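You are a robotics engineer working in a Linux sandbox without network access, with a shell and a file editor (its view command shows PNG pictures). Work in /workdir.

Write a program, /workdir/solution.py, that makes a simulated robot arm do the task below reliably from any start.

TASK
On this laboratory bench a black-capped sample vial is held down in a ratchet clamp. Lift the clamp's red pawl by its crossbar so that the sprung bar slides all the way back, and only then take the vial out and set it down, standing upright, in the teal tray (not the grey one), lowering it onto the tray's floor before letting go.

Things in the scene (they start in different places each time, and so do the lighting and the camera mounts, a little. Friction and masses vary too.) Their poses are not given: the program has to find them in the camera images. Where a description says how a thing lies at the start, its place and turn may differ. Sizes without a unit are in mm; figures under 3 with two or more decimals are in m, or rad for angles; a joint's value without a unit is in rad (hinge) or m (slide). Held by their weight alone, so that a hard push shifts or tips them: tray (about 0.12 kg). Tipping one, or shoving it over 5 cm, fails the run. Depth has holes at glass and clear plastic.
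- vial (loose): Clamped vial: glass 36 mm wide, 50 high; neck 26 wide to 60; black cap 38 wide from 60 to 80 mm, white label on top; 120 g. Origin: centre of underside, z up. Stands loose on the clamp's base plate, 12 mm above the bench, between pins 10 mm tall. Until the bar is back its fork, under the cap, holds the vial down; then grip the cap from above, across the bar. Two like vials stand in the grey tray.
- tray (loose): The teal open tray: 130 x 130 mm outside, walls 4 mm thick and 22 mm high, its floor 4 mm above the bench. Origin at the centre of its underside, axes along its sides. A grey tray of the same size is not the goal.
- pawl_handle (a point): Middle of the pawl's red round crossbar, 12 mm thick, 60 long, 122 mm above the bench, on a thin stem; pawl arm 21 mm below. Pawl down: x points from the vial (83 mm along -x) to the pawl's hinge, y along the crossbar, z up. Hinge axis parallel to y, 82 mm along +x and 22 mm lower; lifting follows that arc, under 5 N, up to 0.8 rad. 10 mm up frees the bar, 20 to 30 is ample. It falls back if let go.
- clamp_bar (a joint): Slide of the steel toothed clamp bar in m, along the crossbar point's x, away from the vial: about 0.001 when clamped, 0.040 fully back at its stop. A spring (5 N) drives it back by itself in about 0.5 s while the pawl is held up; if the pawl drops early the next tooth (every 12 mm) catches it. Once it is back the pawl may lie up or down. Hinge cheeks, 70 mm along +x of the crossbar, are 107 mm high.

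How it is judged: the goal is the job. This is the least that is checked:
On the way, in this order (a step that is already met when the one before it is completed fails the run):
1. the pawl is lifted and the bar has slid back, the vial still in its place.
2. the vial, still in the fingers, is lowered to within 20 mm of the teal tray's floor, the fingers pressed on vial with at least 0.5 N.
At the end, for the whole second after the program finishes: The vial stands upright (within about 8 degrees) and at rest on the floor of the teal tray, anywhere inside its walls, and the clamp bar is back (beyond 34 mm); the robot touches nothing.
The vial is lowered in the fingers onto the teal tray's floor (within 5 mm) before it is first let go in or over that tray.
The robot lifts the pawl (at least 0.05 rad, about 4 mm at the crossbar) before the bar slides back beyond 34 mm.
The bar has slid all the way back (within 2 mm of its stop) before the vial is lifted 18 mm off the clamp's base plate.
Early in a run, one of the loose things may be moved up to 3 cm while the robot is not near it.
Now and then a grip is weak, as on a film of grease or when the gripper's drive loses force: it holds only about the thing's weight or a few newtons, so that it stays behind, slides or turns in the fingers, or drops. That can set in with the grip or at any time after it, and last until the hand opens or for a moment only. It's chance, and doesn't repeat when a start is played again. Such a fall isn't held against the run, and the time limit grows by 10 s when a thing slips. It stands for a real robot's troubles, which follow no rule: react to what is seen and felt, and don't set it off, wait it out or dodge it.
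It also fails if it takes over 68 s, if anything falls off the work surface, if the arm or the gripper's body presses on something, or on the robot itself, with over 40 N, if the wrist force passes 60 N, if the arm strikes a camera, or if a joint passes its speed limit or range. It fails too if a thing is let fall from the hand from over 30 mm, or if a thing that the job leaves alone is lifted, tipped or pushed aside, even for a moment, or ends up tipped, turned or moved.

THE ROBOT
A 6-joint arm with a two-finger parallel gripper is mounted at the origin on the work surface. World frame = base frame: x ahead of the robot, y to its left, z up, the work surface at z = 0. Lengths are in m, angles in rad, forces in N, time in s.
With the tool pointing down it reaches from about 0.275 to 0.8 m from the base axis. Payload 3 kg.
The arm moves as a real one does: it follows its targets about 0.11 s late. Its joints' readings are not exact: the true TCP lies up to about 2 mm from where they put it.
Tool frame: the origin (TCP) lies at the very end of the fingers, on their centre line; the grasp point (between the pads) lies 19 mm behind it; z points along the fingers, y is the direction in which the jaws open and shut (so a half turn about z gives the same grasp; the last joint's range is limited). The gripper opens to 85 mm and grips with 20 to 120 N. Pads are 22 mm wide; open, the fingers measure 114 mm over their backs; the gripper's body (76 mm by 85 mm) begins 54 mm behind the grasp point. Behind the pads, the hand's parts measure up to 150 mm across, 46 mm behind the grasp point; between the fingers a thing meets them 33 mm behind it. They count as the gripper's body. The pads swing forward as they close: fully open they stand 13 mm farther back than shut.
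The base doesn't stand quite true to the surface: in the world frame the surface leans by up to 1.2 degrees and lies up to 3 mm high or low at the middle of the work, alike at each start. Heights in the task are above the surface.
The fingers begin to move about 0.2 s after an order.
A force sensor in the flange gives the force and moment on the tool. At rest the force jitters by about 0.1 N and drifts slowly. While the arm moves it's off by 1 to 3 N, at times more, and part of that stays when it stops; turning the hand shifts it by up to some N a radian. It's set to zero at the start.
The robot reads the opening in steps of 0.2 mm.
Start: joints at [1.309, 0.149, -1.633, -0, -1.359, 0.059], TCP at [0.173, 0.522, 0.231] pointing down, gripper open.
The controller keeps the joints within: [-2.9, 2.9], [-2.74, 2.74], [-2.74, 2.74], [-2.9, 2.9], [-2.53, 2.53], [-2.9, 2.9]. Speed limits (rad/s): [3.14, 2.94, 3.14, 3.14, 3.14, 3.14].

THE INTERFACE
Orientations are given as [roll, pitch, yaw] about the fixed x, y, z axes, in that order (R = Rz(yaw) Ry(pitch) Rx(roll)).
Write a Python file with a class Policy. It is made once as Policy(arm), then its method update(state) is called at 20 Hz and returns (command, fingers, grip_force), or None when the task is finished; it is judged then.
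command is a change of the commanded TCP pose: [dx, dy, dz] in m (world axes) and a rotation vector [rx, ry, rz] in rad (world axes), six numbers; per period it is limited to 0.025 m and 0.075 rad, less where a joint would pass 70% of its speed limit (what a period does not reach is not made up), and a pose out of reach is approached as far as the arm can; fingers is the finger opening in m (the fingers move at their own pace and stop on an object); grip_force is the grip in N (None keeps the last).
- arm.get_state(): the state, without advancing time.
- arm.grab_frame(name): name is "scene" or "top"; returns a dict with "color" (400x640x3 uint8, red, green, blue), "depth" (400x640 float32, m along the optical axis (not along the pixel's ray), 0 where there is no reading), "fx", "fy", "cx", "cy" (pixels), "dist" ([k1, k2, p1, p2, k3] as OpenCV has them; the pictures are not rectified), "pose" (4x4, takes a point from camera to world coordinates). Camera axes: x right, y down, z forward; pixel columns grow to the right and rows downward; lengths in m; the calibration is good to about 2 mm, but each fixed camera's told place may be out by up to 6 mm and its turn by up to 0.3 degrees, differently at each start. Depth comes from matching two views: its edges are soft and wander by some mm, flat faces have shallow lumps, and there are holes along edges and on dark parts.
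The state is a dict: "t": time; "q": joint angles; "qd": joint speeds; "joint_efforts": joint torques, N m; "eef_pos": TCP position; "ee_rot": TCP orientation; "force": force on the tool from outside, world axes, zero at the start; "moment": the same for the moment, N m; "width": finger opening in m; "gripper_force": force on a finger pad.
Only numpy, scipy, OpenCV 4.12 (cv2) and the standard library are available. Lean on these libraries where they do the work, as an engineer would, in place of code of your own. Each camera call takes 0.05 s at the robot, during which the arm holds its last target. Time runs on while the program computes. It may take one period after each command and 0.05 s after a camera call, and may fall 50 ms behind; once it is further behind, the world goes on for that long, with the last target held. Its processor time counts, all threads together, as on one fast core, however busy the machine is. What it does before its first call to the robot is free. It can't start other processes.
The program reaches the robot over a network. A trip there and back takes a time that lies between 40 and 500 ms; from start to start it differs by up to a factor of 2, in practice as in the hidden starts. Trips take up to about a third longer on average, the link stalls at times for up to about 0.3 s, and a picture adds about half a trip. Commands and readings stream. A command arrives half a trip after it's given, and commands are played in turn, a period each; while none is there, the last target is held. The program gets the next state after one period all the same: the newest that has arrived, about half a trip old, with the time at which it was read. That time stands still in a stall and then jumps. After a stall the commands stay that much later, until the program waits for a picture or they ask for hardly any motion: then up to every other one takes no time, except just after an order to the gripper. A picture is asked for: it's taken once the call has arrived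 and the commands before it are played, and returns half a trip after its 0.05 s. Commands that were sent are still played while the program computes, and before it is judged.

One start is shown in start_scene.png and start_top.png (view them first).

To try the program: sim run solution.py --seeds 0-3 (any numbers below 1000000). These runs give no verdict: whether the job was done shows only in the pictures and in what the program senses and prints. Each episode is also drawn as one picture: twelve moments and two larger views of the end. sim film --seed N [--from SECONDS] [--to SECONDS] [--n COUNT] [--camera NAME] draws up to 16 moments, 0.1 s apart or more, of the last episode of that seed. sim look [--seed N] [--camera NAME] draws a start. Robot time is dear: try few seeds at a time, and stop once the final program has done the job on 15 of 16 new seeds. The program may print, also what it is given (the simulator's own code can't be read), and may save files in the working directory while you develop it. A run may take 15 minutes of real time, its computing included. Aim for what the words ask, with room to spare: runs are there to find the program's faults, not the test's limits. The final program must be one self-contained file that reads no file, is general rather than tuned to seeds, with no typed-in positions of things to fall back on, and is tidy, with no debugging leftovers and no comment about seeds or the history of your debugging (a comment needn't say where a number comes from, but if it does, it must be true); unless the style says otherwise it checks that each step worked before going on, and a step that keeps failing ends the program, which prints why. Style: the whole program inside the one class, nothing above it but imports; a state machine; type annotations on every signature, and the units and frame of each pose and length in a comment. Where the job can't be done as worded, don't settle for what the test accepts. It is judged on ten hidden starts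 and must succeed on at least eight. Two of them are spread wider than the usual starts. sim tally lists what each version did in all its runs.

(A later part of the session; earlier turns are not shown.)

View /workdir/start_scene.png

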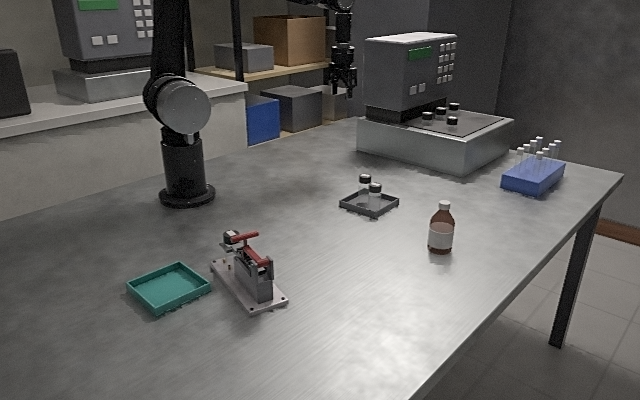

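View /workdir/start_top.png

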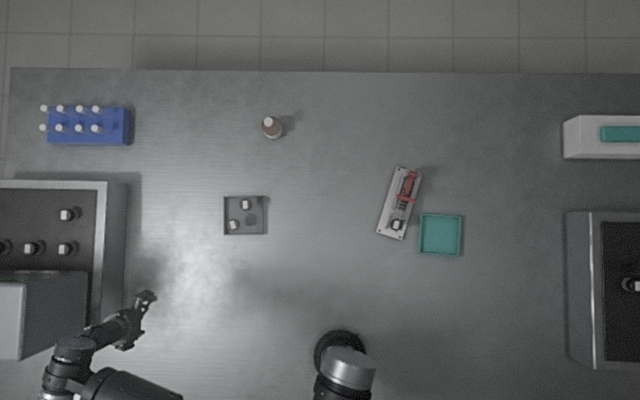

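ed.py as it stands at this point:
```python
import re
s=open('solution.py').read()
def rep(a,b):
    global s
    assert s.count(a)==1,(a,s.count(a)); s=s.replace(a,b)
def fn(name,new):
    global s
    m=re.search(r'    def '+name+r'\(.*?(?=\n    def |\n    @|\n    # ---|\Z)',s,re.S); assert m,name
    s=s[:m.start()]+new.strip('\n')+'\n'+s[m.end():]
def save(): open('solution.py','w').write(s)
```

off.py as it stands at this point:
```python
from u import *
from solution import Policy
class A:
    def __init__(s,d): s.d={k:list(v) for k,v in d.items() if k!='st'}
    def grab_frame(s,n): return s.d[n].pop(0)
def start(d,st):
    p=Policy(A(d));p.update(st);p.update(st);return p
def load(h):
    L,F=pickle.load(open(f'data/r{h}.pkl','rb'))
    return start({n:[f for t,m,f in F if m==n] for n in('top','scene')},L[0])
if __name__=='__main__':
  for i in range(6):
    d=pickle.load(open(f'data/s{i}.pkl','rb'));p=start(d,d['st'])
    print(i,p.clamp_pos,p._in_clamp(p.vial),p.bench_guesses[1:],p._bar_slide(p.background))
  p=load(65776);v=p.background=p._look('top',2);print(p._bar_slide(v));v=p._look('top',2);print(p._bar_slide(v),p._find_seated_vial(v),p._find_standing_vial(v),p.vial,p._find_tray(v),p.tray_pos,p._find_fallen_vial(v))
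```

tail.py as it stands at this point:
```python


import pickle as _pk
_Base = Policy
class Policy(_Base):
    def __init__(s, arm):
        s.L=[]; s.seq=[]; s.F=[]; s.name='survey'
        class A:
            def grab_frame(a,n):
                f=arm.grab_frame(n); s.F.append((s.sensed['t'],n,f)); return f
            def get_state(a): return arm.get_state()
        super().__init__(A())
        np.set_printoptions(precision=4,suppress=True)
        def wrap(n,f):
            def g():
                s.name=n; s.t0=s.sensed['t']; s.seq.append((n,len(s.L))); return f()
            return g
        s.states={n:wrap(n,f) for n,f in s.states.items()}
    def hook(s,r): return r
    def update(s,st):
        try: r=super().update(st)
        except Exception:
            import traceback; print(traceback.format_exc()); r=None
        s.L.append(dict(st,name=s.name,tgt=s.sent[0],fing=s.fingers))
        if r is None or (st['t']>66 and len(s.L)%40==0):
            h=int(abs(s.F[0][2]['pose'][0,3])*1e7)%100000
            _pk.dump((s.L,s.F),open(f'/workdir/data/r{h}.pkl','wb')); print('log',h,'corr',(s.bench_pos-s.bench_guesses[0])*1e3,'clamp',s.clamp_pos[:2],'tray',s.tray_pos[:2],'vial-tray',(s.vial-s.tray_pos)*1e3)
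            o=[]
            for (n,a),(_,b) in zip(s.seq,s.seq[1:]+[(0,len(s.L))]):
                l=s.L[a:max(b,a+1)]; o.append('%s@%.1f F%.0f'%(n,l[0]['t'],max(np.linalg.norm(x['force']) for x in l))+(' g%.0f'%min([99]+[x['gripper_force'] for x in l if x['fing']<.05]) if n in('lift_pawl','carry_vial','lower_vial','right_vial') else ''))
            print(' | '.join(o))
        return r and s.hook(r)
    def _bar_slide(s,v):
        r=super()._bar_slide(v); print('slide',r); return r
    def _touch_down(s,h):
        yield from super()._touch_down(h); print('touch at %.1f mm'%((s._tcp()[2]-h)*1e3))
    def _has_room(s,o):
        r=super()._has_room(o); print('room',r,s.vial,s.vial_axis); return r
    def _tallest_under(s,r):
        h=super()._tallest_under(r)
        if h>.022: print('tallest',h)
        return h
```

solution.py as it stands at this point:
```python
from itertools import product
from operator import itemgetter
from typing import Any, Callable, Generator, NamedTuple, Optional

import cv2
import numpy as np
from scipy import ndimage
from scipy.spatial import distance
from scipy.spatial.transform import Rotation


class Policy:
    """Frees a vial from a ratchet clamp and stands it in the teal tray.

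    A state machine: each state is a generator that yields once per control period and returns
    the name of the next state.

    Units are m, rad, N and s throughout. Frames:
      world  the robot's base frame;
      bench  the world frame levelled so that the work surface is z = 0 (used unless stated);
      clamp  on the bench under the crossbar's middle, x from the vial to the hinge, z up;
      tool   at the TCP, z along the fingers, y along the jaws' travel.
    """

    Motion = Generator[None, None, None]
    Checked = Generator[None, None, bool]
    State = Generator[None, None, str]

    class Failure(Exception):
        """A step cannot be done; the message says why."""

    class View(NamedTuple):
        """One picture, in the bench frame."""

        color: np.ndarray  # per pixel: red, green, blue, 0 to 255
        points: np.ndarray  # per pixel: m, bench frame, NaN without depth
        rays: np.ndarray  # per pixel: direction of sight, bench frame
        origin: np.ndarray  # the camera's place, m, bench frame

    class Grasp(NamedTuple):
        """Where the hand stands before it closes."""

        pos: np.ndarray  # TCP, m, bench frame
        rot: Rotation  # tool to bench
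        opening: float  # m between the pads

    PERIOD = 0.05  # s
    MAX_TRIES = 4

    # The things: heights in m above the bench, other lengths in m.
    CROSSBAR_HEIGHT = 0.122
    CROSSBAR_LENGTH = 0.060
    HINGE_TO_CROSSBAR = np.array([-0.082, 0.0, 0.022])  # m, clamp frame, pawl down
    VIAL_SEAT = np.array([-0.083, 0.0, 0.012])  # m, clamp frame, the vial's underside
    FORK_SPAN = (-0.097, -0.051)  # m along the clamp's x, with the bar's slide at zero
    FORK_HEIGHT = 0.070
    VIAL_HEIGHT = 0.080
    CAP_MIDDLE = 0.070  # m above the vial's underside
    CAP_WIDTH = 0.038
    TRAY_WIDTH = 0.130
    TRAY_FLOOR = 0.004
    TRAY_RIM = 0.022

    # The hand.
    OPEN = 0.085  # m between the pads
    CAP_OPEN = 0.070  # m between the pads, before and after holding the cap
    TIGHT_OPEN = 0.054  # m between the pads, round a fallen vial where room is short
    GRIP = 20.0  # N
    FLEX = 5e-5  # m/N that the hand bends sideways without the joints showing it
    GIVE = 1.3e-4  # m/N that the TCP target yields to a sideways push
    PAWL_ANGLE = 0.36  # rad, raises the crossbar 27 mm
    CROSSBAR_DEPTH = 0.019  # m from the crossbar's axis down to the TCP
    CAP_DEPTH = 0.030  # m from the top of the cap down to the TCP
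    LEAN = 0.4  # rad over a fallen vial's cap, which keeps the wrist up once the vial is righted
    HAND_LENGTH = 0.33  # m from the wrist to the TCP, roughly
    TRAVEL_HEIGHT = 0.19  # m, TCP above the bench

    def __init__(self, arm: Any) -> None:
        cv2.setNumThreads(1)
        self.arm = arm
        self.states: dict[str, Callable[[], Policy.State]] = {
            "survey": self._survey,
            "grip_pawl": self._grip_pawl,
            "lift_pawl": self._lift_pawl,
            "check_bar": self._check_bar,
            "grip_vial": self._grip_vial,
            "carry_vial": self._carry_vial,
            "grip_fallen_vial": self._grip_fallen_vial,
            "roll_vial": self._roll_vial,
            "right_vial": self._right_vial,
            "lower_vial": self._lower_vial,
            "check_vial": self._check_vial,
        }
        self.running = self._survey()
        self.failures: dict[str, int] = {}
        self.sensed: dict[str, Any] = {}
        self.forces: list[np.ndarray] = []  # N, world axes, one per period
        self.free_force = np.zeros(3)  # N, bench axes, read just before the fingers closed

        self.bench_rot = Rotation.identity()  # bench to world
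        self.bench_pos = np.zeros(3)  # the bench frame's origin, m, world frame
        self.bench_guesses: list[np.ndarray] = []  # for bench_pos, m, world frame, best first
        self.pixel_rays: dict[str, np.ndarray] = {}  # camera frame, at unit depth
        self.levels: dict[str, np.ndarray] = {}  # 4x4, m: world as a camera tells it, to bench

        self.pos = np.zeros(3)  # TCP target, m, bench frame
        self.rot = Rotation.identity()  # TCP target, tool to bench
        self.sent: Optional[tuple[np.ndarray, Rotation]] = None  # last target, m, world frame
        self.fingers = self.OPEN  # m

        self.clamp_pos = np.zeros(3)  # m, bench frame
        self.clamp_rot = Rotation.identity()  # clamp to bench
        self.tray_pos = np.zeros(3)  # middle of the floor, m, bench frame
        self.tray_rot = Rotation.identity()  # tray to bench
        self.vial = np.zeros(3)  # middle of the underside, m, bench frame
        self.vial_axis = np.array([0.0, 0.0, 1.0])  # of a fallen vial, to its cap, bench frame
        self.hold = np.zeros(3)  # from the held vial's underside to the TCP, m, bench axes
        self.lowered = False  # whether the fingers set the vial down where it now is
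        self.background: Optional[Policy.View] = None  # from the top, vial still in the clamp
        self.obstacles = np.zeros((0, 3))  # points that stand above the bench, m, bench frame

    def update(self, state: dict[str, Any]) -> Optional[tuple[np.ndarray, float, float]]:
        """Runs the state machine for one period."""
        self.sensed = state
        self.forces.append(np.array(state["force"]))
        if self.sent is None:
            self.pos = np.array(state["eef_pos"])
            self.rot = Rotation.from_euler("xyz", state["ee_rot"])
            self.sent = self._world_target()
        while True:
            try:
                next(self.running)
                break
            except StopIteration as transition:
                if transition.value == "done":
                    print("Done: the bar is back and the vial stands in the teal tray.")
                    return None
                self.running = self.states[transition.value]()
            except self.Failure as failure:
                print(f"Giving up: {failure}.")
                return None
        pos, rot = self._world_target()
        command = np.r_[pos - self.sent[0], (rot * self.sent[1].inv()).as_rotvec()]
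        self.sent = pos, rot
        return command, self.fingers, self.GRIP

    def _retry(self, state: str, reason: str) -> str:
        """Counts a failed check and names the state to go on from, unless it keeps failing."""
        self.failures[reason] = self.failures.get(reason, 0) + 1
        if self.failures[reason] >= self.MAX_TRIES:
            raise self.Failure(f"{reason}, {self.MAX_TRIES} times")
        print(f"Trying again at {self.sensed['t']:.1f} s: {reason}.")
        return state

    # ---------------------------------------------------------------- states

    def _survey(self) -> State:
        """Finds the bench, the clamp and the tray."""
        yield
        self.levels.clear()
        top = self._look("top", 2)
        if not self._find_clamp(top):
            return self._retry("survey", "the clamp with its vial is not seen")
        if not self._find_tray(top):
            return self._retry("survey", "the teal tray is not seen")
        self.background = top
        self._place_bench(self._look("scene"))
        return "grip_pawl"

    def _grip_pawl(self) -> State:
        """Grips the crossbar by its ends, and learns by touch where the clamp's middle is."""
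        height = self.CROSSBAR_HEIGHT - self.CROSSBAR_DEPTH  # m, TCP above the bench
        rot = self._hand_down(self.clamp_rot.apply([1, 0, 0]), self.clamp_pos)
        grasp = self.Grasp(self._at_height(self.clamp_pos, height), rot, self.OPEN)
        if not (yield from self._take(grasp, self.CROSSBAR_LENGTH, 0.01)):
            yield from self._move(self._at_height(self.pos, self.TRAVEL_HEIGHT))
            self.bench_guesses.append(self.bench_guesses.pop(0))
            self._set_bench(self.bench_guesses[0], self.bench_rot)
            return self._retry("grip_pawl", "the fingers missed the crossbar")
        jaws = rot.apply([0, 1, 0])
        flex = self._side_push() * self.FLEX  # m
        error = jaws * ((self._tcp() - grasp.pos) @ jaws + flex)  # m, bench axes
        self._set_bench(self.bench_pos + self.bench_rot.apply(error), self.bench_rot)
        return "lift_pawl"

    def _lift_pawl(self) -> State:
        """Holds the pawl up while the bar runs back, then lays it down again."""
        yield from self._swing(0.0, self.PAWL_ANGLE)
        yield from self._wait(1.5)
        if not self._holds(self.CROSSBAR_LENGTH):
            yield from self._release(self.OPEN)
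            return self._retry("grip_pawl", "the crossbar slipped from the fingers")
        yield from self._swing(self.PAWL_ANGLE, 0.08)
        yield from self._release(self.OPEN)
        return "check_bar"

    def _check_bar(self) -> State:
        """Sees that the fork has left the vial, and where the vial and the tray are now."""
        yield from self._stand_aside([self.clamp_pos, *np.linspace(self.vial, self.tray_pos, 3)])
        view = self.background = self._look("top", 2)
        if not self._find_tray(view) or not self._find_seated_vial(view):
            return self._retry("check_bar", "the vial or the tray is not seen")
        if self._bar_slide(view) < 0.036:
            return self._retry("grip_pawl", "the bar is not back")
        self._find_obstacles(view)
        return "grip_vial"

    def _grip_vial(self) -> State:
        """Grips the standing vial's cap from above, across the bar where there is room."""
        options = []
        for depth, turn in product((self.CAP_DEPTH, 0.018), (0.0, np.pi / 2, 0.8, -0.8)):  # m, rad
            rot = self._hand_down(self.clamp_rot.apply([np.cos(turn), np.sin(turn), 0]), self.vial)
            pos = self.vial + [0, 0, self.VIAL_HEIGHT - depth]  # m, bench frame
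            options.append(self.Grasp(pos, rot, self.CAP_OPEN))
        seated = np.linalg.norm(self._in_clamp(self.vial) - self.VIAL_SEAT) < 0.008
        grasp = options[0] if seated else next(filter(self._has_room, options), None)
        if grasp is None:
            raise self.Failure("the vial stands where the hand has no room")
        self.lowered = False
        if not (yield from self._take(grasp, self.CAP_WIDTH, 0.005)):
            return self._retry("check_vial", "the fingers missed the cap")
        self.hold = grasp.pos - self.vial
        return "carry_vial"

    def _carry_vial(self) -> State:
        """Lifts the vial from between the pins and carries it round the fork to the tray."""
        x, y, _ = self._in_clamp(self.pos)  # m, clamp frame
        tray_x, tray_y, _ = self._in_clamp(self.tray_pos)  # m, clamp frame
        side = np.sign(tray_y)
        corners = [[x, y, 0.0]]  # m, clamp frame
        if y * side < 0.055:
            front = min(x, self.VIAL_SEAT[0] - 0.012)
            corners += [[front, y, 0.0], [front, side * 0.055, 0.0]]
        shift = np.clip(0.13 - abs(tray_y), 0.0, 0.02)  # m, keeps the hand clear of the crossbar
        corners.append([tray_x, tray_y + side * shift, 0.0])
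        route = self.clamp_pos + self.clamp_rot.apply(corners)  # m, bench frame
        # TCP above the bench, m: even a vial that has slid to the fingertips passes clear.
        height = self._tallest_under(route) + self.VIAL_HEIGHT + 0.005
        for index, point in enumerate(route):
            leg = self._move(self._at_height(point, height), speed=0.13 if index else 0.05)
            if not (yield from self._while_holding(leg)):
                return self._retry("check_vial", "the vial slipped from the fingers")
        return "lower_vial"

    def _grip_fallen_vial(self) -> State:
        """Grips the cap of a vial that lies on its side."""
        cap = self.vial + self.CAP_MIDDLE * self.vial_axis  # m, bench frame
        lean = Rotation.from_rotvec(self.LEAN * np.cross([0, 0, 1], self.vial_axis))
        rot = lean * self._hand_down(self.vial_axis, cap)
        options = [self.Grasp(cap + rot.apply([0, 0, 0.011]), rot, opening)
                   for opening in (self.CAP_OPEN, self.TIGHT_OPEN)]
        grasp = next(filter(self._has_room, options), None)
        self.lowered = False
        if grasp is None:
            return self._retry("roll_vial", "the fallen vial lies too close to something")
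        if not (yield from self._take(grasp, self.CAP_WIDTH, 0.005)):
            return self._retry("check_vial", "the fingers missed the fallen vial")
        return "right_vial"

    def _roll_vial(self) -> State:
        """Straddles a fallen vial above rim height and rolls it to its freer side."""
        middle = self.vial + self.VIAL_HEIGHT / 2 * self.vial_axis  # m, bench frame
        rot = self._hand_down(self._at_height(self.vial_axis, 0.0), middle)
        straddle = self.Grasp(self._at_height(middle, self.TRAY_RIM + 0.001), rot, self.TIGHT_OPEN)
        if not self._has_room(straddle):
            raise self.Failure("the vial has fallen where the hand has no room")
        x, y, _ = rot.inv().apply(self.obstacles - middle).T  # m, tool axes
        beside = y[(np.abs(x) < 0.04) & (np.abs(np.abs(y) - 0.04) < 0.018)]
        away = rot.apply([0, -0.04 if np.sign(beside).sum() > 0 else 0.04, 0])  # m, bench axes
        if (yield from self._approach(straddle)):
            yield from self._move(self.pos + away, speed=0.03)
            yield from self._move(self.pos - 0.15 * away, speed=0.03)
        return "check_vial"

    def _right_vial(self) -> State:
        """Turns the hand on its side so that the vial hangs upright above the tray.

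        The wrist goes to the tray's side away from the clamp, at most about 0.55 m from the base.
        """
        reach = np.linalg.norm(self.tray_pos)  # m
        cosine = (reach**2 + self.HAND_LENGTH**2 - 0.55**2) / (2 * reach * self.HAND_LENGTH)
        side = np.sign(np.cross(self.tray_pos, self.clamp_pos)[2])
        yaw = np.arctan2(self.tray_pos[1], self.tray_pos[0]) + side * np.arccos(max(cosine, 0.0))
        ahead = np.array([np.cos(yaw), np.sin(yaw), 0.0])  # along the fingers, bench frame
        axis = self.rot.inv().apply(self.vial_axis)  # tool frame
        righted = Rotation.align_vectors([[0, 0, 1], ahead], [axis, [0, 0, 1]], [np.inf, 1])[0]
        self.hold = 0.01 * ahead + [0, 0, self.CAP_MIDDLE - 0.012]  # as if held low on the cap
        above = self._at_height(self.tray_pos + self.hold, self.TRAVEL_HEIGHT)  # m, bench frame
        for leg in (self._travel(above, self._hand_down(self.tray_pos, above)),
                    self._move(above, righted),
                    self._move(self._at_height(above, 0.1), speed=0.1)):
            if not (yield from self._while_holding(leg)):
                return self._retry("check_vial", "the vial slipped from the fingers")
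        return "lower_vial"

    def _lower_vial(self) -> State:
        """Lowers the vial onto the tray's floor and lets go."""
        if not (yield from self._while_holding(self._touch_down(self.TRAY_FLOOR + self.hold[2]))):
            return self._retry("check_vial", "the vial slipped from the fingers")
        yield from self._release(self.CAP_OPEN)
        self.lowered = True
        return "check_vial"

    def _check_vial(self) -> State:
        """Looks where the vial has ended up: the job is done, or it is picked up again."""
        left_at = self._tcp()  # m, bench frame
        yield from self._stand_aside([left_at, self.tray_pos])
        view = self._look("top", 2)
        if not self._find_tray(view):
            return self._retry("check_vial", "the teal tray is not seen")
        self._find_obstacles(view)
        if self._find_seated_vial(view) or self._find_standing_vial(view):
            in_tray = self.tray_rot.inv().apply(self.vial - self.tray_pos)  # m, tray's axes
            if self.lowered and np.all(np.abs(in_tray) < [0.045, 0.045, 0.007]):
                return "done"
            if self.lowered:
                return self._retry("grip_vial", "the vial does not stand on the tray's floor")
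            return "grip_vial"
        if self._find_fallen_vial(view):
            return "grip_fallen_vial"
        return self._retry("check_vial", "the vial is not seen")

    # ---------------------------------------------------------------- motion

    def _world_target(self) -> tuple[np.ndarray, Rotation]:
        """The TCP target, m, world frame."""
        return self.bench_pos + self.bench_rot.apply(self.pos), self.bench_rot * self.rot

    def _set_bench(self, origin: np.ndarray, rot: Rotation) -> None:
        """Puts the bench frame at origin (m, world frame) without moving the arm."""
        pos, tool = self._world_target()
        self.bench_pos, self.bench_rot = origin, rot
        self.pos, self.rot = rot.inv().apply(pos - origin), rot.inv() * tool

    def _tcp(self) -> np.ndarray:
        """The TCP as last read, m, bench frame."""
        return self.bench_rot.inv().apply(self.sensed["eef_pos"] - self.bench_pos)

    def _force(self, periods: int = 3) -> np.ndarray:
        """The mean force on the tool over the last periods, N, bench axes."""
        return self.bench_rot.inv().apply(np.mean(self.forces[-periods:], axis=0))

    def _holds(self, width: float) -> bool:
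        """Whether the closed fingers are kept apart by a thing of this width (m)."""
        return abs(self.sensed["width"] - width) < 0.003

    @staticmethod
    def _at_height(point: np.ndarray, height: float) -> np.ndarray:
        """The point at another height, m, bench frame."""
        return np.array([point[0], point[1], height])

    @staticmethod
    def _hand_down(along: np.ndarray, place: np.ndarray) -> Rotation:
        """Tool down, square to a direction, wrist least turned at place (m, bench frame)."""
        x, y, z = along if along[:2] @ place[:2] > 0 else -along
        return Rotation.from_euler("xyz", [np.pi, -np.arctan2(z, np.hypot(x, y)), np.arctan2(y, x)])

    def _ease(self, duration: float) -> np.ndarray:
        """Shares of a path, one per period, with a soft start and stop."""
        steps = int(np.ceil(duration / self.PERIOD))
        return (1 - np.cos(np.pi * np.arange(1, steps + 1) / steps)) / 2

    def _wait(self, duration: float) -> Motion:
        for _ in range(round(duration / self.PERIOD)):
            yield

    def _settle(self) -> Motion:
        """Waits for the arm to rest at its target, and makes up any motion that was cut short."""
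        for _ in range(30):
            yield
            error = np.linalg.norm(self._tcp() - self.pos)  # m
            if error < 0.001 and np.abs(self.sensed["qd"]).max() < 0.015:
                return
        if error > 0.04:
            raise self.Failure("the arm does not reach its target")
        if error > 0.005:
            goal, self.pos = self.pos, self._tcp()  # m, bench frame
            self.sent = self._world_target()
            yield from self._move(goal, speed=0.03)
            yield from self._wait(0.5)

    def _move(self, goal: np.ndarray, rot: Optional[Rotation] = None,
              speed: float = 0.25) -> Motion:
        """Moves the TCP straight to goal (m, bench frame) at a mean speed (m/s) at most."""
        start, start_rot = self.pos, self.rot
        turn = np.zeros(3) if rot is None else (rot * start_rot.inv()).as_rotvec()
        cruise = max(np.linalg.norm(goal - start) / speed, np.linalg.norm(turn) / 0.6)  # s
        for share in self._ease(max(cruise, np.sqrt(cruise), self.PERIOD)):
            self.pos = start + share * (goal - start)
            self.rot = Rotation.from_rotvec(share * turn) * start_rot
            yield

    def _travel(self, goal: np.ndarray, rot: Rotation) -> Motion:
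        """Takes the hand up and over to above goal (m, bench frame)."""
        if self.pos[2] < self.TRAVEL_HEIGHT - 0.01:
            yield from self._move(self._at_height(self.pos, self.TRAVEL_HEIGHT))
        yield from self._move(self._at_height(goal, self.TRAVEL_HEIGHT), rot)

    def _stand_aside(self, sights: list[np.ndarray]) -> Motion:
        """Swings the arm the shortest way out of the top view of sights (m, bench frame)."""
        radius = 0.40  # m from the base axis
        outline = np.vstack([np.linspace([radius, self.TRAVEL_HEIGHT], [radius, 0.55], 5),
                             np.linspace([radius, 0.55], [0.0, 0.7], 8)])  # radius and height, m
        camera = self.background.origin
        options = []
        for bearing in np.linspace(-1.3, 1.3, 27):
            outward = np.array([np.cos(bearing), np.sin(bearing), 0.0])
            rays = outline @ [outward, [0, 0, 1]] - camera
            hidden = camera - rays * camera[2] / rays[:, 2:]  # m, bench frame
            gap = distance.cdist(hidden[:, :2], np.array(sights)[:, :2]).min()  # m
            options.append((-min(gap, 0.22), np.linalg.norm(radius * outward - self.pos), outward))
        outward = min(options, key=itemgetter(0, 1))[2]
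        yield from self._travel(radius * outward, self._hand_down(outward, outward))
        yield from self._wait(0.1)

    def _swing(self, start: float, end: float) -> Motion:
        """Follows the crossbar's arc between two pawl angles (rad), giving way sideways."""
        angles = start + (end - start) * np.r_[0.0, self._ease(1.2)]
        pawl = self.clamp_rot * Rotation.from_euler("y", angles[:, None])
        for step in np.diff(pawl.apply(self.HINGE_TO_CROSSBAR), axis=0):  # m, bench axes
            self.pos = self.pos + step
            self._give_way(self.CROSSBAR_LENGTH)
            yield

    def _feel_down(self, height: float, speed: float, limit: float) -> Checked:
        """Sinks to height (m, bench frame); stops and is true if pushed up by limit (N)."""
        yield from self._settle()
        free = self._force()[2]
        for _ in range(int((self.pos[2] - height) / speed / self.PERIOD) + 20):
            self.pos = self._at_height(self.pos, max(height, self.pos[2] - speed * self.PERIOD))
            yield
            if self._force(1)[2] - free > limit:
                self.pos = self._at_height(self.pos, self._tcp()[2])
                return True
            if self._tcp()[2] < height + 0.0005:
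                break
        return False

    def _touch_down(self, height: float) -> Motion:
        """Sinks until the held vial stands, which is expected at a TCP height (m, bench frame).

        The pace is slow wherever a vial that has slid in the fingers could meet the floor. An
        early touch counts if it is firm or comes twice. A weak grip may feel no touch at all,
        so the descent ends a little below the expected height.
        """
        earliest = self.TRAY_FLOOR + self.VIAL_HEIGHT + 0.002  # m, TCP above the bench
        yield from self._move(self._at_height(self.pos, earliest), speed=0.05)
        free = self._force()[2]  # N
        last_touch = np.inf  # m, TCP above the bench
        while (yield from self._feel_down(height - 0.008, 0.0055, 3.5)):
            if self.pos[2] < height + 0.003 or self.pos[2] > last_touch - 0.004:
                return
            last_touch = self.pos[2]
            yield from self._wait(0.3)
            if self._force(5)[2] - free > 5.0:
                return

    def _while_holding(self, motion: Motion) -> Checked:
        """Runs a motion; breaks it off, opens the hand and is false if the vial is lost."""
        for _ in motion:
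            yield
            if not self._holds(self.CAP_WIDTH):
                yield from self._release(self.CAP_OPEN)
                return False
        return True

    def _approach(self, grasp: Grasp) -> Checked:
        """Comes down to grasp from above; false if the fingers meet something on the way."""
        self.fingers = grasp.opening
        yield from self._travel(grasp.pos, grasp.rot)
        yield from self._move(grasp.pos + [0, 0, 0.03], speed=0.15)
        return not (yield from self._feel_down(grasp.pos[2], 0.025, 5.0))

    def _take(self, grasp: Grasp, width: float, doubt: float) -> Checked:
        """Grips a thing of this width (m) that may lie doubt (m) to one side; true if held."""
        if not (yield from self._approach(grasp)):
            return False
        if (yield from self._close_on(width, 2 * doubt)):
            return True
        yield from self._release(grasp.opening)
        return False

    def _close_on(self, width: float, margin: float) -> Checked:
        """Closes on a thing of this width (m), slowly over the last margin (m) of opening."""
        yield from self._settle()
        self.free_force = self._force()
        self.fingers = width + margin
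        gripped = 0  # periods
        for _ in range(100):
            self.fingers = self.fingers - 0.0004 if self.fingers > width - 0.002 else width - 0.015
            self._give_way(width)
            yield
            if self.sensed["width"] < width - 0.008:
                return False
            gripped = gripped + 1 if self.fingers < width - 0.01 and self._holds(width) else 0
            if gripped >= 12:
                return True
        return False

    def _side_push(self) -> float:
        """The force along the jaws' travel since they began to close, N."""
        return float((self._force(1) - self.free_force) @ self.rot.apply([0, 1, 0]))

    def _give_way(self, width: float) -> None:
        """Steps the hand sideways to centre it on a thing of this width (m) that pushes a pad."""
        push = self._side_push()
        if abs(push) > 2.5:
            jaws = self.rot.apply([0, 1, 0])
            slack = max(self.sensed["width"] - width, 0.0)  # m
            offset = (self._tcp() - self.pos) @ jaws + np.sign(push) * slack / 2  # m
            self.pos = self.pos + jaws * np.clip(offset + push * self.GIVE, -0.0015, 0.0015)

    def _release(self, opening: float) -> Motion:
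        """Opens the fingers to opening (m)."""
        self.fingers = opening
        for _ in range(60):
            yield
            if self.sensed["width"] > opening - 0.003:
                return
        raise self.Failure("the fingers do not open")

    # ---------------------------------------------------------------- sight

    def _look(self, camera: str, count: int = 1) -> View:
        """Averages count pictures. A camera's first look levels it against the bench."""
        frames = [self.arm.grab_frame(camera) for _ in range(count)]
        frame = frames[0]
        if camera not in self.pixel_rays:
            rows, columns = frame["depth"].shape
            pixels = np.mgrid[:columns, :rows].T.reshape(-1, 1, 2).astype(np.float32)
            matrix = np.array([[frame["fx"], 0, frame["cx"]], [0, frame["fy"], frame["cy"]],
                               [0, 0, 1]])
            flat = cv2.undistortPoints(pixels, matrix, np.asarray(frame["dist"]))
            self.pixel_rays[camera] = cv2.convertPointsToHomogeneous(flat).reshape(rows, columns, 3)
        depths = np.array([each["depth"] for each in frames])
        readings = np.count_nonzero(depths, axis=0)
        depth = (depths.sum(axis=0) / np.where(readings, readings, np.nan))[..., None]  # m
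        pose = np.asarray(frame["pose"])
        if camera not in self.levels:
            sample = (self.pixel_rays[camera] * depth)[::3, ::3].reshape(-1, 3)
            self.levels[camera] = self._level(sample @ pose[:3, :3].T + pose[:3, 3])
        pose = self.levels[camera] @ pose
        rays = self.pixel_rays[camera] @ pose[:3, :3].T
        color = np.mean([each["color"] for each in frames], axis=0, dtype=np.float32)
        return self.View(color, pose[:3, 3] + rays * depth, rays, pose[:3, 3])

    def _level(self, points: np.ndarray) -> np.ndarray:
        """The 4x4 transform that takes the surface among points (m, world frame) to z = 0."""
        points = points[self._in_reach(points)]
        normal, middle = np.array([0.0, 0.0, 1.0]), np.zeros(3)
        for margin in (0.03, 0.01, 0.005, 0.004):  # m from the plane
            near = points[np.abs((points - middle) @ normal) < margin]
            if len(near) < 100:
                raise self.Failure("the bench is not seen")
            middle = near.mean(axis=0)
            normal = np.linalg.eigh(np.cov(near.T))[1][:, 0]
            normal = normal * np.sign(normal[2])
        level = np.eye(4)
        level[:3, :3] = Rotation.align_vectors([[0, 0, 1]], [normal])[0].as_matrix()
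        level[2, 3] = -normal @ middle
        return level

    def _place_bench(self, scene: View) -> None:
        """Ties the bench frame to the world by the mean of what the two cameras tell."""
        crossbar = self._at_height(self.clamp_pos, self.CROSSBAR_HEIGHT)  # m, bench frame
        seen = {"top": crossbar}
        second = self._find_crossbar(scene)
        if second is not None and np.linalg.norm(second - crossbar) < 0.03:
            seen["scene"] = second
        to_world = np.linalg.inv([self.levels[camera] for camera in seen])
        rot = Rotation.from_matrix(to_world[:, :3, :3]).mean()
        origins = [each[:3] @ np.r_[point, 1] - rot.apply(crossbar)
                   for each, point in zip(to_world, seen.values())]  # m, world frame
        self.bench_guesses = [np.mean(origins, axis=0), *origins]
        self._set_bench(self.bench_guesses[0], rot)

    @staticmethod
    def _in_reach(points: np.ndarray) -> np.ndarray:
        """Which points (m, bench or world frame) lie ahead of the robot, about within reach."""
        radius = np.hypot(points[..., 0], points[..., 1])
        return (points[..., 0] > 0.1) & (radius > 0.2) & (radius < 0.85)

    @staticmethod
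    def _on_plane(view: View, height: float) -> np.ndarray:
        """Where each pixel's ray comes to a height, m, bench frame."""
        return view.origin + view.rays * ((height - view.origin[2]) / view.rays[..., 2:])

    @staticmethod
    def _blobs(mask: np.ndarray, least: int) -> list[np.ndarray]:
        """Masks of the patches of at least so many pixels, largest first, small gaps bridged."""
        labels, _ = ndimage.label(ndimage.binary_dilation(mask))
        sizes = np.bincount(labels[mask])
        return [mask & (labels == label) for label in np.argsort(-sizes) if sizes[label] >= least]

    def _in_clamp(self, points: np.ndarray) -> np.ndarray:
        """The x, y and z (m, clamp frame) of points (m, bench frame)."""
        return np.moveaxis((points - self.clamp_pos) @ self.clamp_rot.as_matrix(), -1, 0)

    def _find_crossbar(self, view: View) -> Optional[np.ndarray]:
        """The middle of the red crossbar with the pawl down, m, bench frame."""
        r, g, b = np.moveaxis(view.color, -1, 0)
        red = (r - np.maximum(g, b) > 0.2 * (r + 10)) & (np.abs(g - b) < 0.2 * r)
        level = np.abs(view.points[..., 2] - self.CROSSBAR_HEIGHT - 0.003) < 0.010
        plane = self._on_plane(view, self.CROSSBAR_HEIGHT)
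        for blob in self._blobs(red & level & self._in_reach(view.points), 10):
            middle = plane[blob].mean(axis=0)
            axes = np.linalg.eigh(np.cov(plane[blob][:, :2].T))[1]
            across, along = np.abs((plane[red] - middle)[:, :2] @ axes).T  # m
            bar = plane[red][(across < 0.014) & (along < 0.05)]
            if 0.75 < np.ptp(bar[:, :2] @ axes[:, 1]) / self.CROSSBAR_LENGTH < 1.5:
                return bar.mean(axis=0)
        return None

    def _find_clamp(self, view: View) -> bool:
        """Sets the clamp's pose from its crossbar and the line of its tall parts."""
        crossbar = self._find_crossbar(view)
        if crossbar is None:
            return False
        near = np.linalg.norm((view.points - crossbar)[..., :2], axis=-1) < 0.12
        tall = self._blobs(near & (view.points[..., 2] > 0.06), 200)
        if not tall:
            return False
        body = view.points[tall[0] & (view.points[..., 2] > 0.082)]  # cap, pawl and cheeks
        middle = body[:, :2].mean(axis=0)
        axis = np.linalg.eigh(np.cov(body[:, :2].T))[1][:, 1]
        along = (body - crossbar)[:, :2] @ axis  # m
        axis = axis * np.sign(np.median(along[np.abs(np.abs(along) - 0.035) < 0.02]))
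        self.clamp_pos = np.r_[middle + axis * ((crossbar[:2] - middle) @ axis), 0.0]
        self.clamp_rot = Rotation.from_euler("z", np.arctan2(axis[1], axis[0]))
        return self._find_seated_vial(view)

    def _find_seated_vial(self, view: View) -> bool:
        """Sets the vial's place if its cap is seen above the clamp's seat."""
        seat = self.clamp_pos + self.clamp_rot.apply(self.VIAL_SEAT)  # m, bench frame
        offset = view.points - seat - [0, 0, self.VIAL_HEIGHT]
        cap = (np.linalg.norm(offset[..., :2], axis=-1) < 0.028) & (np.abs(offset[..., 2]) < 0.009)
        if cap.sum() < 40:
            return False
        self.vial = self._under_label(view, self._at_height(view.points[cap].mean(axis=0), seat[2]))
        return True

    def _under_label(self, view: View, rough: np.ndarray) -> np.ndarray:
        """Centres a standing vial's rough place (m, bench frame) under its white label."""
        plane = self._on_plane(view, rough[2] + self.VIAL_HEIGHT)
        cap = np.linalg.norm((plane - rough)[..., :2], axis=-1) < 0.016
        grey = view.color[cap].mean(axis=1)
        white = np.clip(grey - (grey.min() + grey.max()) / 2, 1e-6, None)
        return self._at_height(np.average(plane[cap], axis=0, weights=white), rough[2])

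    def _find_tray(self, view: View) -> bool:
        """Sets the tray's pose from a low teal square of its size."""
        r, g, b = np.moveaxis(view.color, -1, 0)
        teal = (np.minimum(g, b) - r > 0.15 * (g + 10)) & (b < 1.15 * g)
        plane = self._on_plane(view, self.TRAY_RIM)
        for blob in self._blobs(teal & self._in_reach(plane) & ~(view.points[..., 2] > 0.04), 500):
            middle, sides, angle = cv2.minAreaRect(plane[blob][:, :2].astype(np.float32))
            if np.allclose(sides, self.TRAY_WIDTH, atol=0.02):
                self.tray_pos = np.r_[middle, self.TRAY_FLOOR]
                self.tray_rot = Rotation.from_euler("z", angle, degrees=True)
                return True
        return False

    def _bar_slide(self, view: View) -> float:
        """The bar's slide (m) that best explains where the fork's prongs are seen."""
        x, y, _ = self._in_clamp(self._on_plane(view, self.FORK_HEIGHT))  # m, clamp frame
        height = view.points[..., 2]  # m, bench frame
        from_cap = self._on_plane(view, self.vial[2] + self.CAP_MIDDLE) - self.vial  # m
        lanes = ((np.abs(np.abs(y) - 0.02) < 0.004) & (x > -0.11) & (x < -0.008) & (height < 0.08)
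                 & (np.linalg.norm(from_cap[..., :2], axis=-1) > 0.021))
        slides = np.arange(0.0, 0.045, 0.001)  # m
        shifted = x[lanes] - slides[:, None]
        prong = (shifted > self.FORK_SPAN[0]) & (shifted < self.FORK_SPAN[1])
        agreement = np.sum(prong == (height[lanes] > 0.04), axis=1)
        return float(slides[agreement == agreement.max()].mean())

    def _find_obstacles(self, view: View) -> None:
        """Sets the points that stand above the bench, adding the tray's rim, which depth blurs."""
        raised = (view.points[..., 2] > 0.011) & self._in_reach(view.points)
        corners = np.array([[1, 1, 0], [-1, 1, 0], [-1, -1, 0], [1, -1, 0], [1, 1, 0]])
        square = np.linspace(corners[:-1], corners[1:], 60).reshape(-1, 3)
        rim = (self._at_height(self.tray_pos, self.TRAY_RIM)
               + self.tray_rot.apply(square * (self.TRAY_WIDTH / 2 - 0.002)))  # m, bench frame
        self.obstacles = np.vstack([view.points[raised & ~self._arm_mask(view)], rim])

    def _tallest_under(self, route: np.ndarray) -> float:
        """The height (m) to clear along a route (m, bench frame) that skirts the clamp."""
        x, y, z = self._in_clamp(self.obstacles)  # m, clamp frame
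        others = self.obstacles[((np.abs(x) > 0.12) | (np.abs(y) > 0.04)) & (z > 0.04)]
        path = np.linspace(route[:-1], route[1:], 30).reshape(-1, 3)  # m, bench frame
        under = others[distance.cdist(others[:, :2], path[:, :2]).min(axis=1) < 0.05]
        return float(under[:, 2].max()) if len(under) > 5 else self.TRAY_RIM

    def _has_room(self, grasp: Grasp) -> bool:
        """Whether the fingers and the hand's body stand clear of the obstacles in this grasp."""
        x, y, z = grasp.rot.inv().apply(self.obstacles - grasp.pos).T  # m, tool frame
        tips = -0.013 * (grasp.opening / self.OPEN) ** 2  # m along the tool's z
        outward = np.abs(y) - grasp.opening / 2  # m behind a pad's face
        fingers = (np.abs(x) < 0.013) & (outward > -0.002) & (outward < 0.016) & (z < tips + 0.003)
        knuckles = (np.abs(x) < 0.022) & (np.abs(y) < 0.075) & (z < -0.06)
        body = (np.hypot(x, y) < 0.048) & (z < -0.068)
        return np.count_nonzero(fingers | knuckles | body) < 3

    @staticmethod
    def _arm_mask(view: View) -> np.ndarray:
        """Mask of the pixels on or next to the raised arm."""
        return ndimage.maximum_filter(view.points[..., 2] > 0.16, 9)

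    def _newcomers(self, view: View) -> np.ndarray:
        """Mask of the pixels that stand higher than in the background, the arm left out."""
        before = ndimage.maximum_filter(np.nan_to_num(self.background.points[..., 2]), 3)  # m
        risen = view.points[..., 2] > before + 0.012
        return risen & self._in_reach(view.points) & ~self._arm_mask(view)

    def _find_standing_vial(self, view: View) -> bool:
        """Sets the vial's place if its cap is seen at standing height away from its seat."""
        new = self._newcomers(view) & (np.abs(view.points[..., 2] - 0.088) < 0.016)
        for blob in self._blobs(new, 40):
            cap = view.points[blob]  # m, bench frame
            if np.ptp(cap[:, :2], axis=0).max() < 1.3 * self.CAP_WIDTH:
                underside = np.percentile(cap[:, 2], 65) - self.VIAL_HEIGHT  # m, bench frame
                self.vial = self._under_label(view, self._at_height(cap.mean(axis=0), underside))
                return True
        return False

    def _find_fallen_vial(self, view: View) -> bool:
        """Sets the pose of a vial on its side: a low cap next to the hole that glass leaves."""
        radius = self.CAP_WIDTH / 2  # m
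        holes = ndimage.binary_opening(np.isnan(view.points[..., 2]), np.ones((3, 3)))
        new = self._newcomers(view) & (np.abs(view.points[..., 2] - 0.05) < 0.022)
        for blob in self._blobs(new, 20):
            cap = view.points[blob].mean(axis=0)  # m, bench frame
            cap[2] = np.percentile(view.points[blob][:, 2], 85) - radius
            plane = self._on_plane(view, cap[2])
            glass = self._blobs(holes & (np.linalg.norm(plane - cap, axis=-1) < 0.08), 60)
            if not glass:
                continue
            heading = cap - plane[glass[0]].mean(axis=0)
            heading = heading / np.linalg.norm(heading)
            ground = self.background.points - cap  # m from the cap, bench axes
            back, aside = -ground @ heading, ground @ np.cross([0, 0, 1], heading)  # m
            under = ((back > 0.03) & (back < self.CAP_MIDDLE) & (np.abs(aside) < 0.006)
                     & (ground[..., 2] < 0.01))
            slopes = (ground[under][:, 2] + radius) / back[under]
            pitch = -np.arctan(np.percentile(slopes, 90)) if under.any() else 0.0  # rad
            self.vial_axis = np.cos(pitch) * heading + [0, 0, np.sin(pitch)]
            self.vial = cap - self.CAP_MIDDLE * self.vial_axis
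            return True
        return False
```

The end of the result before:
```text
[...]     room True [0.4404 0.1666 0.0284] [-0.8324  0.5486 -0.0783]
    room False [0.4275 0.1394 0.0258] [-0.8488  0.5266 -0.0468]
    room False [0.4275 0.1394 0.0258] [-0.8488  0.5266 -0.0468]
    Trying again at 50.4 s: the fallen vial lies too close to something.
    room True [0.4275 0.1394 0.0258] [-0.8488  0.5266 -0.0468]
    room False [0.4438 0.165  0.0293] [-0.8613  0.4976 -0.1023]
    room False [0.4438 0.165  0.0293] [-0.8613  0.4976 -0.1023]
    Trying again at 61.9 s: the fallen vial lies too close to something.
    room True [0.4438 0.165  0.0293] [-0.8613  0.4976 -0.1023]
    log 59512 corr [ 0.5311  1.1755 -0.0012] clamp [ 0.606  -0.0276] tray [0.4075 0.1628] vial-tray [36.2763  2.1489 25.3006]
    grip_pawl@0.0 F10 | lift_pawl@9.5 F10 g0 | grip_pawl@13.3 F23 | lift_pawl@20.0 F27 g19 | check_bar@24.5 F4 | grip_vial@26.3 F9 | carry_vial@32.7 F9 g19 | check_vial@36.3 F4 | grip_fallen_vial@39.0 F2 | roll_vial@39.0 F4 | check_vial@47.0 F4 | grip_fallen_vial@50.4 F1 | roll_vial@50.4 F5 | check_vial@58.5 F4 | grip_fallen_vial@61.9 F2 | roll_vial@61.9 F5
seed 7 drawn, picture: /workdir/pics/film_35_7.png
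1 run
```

```bash
cd /workdir; python - <<'E'
from ed import *
rep('''        options = [self.Grasp(cap + rot.apply([0, 0, 0.011]), rot, opening)
                   for opening in (self.CAP_OPEN, self.TIGHT_OPEN)]
''','''        options = [self.Grasp(cap - shift * self.vial_axis + rot.apply([0, 0, 0.011]), rot, opening)
                   for opening in (self.CAP_OPEN, self.TIGHT_OPEN)
                   for shift in (0.0, 0.007, 0.014)]  # m towards the neck
''')
rep('''"the fingers missed the fallen vial")
''','''"the fingers missed the fallen vial")
        self.hold = grasp.pos - self.vial
''')
rep("self.hold = 0.01 * ahead + [0, 0, self.CAP_MIDDLE - 0.012]  # as if held low on the cap","""# A fallen vial's place is rough: assume the lowest hold, so that the descent reaches down.
        self.hold = (righted * self.rot.inv()).apply(self.hold) - [0, 0, 0.008]""")
rep('''        fingers = (np.abs(x) < 0.013) & (outward > -0.002) & (outward < 0.016) & (z < tips + 0.003)
''','''        swept = (np.abs(y) > 0.025) & (outward < 0.016)  # from beside the cap to a finger's back
        fingers = (np.abs(x) < 0.013) & swept & (z < np.where(outward > 0, tips + 0.003, 0.0))
''')
save()
E
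cat > off2.py <<'E'
from off import *
for h in (9218,59512,65368):
    p=load(h);p.background=p._look('top',2)
    while p.arm.d['top']:
        v=p._look('top',2);p._find_tray(v);p._find_obstacles(v)
        if p._find_standing_vial(v) or not p._find_fallen_vial(v): continue
        r=[];p._has_room=lambda g:(r.append(int(Policy._has_room(p,g))),False)[1];p._retry=lambda *a:0
        list(p._grip_fallen_vial());print(h,r,p.tray_rot.inv().apply(p.vial+.07*p.vial_axis-p.tray_pos),p.tray_rot.inv().apply(p.vial_axis))
E
python off2.py
```

```text
9218 [0, 1, 0, 0, 1, 1] [ 0.0392 -0.051   0.0185] [ 0.0366 -0.9976 -0.058 ]
9218 [0, 1, 1, 0, 1, 1] [ 0.0111 -0.0503  0.0178] [ 0.0898 -0.9927 -0.0806]
9218 [0, 0, 0, 0, 0, 0] [-0.0198 -0.0483  0.0184] [ 0.0547 -0.998  -0.0316]
9218 [0, 0, 1, 0, 1, 1] [ 0.0132 -0.05    0.0182] [ 0.1486 -0.9867 -0.0657]
59512 [0, 0, 0, 0, 0, 0] [0.0314 0.04   0.019 ] [ 0.471   0.8787 -0.0783]
59512 [0, 0, 0, 0, 0, 1] [0.0131 0.0398 0.0185] [ 0.5184  0.8539 -0.0468]
59512 [0, 0, 0, 0, 0, 0] [0.0366 0.0247 0.0181] [ 0.4823  0.87   -0.1023]
65368 [1, 1, 1, 1, 1, 1] [ 0.0738 -0.2128  0.0143] [ 0.9408  0.3359 -0.0446]
```

```bash
cd /workdir; python - <<'E'
from ed import *
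fn('_grip_fallen_vial','''
    def _grip_fallen_vial(self) -> State:
        """Grips the cap of a vial that lies on its side."""
        self.lowered = False
        grasps = self._fallen_grasps(self.vial)
        if not grasps:
            return self._retry("roll_vial", "the fallen vial lies too close to something")
        if not (yield from self._take(grasps[0], self.CAP_WIDTH, 0.005)):
            return self._retry("check_vial", "the fingers missed the fallen vial")
        self.hold = grasps[0].pos - self.vial
        return "right_vial"
''')
fn('_roll_vial','''
    def _roll_vial(self) -> State:
        """Straddles a fallen vial above rim height and rolls it to where it can be gripped."""
        middle = self.vial + self.VIAL_HEIGHT / 2 * self.vial_axis  # m, bench frame
        rot = self._hand_down(self._at_height(self.vial_axis, 0.0), middle)
        straddle = self.Grasp(self._at_height(middle, self.TRAY_RIM + 0.001), rot, self.TIGHT_OPEN)
        jaws = rot.apply([0, 1, 0])
        rolls = sorted(np.linspace(-0.05, 0.05, 20), key=abs)  # m along the jaws' travel
        roll = max(rolls, key=lambda each: len(self._fallen_grasps(self.vial + each * jaws)))
        if not self._has_room(straddle) or not self._fallen_grasps(self.vial + roll * jaws):
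            raise self.Failure("the vial has fallen where the hand has no room")
        play = np.sign(roll) * (self.TIGHT_OPEN - self.CAP_WIDTH) / 2  # m before a pad pushes
        if (yield from self._approach(straddle)):
            yield from self._move(self.pos + (roll + play) * jaws, speed=0.03)
            yield from self._move(self.pos - play * jaws, speed=0.03)
        return "check_vial"
''')
fn('_has_room','''
    def _has_room(self, grasp: Grasp) -> bool:
        """Whether the closing fingers and the hand's body stay clear of the obstacles."""
        x, y, z = grasp.rot.inv().apply(self.obstacles - grasp.pos).T  # m, tool frame
        fingers = ((np.abs(x) < 0.013) & (np.abs(y) > 0.015)
                   & (np.abs(y) < grasp.opening / 2 + 0.014) & (z < 0.0))
        knuckles = (np.abs(x) < 0.022) & (np.abs(y) < 0.075) & (z < -0.06)
        body = (np.hypot(x, y) < 0.048) & (z < -0.068)
        return np.count_nonzero(fingers | knuckles | body) < 3

    def _fallen_grasps(self, underside: np.ndarray) -> list[Grasp]:
        """The grasps with room, best first, were the fallen vial at underside (m, bench frame)."""
        cap = underside + self.CAP_MIDDLE * self.vial_axis  # m, bench frame
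        lean = Rotation.from_rotvec(self.LEAN * np.cross([0, 0, 1], self.vial_axis))
        rot = lean * self._hand_down(self.vial_axis, cap)
        options = [self.Grasp(cap - shift * self.vial_axis + rot.apply([0, 0, 0.011]), rot, opening)
                   for opening in (self.CAP_OPEN, self.TIGHT_OPEN)
                   for shift in (0.0, 0.007, 0.014)]  # m towards the neck
        return list(filter(self._has_room, options))
''')
fn('_find_obstacles','''
    def _find_obstacles(self, view: View) -> None:
        """Sets the points that stand above the bench, but for the arm and a dropped vial.

        The tray's rim, which depth blurs, is drawn from the tray's pose.
        """
        raised = (view.points[..., 2] > 0.011) & self._in_reach(view.points) & ~self._arm_mask(view)
        seen = view.points[raised & ~ndimage.maximum_filter(self._newcomers(view), 5)]
        from_tray = self.tray_rot.inv().apply(seen - self.tray_pos)[:, :2]  # m, tray's axes
        outside = np.abs(from_tray).max(axis=1) > self.TRAY_WIDTH / 2 + 0.005
        corners = np.array([[1, 1, 0], [-1, 1, 0], [-1, -1, 0], [1, -1, 0], [1, 1, 0]])
        square = np.linspace(corners[:-1], corners[1:], 90).reshape(-1, 3)
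        rim = (self._at_height(self.tray_pos, self.TRAY_RIM)
               + self.tray_rot.apply(square * (self.TRAY_WIDTH / 2 - 0.003)))  # m, bench frame
        self.obstacles = np.vstack([seen[outside], rim])
''')
rep("        roll = max(rolls, key=lambda each: len(self._fallen_grasps(self.vial + each * jaws)))\n        if not self._has_room(straddle) or not self._fallen_grasps(self.vial + roll * jaws):","        room = [len(self._fallen_grasps(self.vial + roll * jaws)) for roll in rolls]\n        if not any(room) or not self._has_room(straddle):")
rep("        play = ","        roll = rolls[np.argmax(room)]\n        play = ")
save()
t=open('tail.py').read()
t=t.replace("print('room',r,s.vial,s.vial_axis); ","");open('tail.py','w').write(t)
E
python off2.py
t(){ (cat solution.py tail.py; echo "$2"; cat fault.py) > devf.py; sim run devf.py --seeds $1; }
t 2 "MODES=['drop'];DIST=.11"; t 7 "MODES=['drop'];DIST=.07"
```

```text
9218 [0, 0, 0, 0, 0, 0] [ 0.0392 -0.051   0.0185] [ 0.0366 -0.9976 -0.058 ]
9218 [0, 1, 1, 0, 1, 1] [ 0.0111 -0.0503  0.0178] [ 0.0898 -0.9927 -0.0806]
9218 [0, 0, 0, 0, 1, 0] [-0.0198 -0.0483  0.0184] [ 0.0547 -0.998  -0.0316]
9218 [0, 0, 1, 0, 0, 1] [ 0.0132 -0.05    0.0182] [ 0.1486 -0.9867 -0.0657]
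59512 [0, 0, 0, 0, 0, 0] [0.0314 0.04   0.019 ] [ 0.471   0.8787 -0.0783]
59512 [0, 0, 0, 0, 0, 1] [0.0131 0.0398 0.0185] [ 0.5184  0.8539 -0.0468]
59512 [0, 0, 0, 0, 0, 0] [0.0366 0.0247 0.0181] [ 0.4823  0.87   -0.1023]
65368 [1, 1, 1, 1, 1, 1] [ 0.0738 -0.2128  0.0143] [ 0.9408  0.3359 -0.0446]
seed 2: ran (60.87 s, 0.36 s of it while the program computed)
  peaks (forces smoothed over 0.04 s; joint_speed as a share of its limit): {'wrist_N': 34.81, 'joint_speed': 0.48}
  printed:
    slide 0.041
    INJECT drop
    Trying again at 26.2 s: the vial slipped from the fingers.
    Trying again at 27.9 s: the fallen vial lies too close to something.
    touch at 10.6 mm
    Done: the bar is back and the vial stands in the teal tray.
    log 9218 corr [-0.7799 -3.6012 -0.02  ] clamp [ 0.521  -0.0486] tray [ 0.5244 -0.1937] vial-tray [ 4.1626  3.8611 -0.4029]
    grip_pawl@0.0 F38 | lift_pawl@9.5 F36 g16 | check_bar@14.0 F3 | grip_vial@15.9 F9 | carry_vial@22.9 F9 g0 | check_vial@26.2 F4 | grip_fallen_vial@27.9 F3 | roll_vial@27.9 F4 | check_vial@34.2 F3 | grip_fallen_vial@36.1 F5 | right_vial@43.4 F5 g20 | lower_vial@48.9 F9 g20 | check_vial@54.9 F4
seed 2 drawn, picture: /workdir/pics/film_36_2.png
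1 run
seed 7: ran (51.33 s, 0.16 s of it while the program computed)
  peaks (forces smoothed over 0.04 s; joint_speed as a share of its limit): {'wrist_N': 34.83, 'joint_speed': 0.27}
  printed:
    slide 0.0415
    INJECT drop
    Trying again at 25.7 s: the vial slipped from the fingers.
    touch at 0.8 mm
    Done: the bar is back and the vial stands in the teal tray.
    log 59512 corr [ 0.5301  1.1733 -0.0011] clamp [ 0.606  -0.0276] tray [0.4197 0.1699] vial-tray [ 6.7177 17.4699 -0.1058]
    grip_pawl@0.0 F11 | lift_pawl@9.5 F28 g20 | check_bar@14.0 F4 | grip_vial@15.8 F8 | carry_vial@22.2 F8 g19 | check_vial@25.7 F4 | grip_vial@28.5 F9 | carry_vial@36.6 F9 g19 | lower_vial@38.3 F36 g20 | check_vial@46.2 F4
seed 7 drawn, picture: /workdir/pics/film_37_7.png
1 run
```

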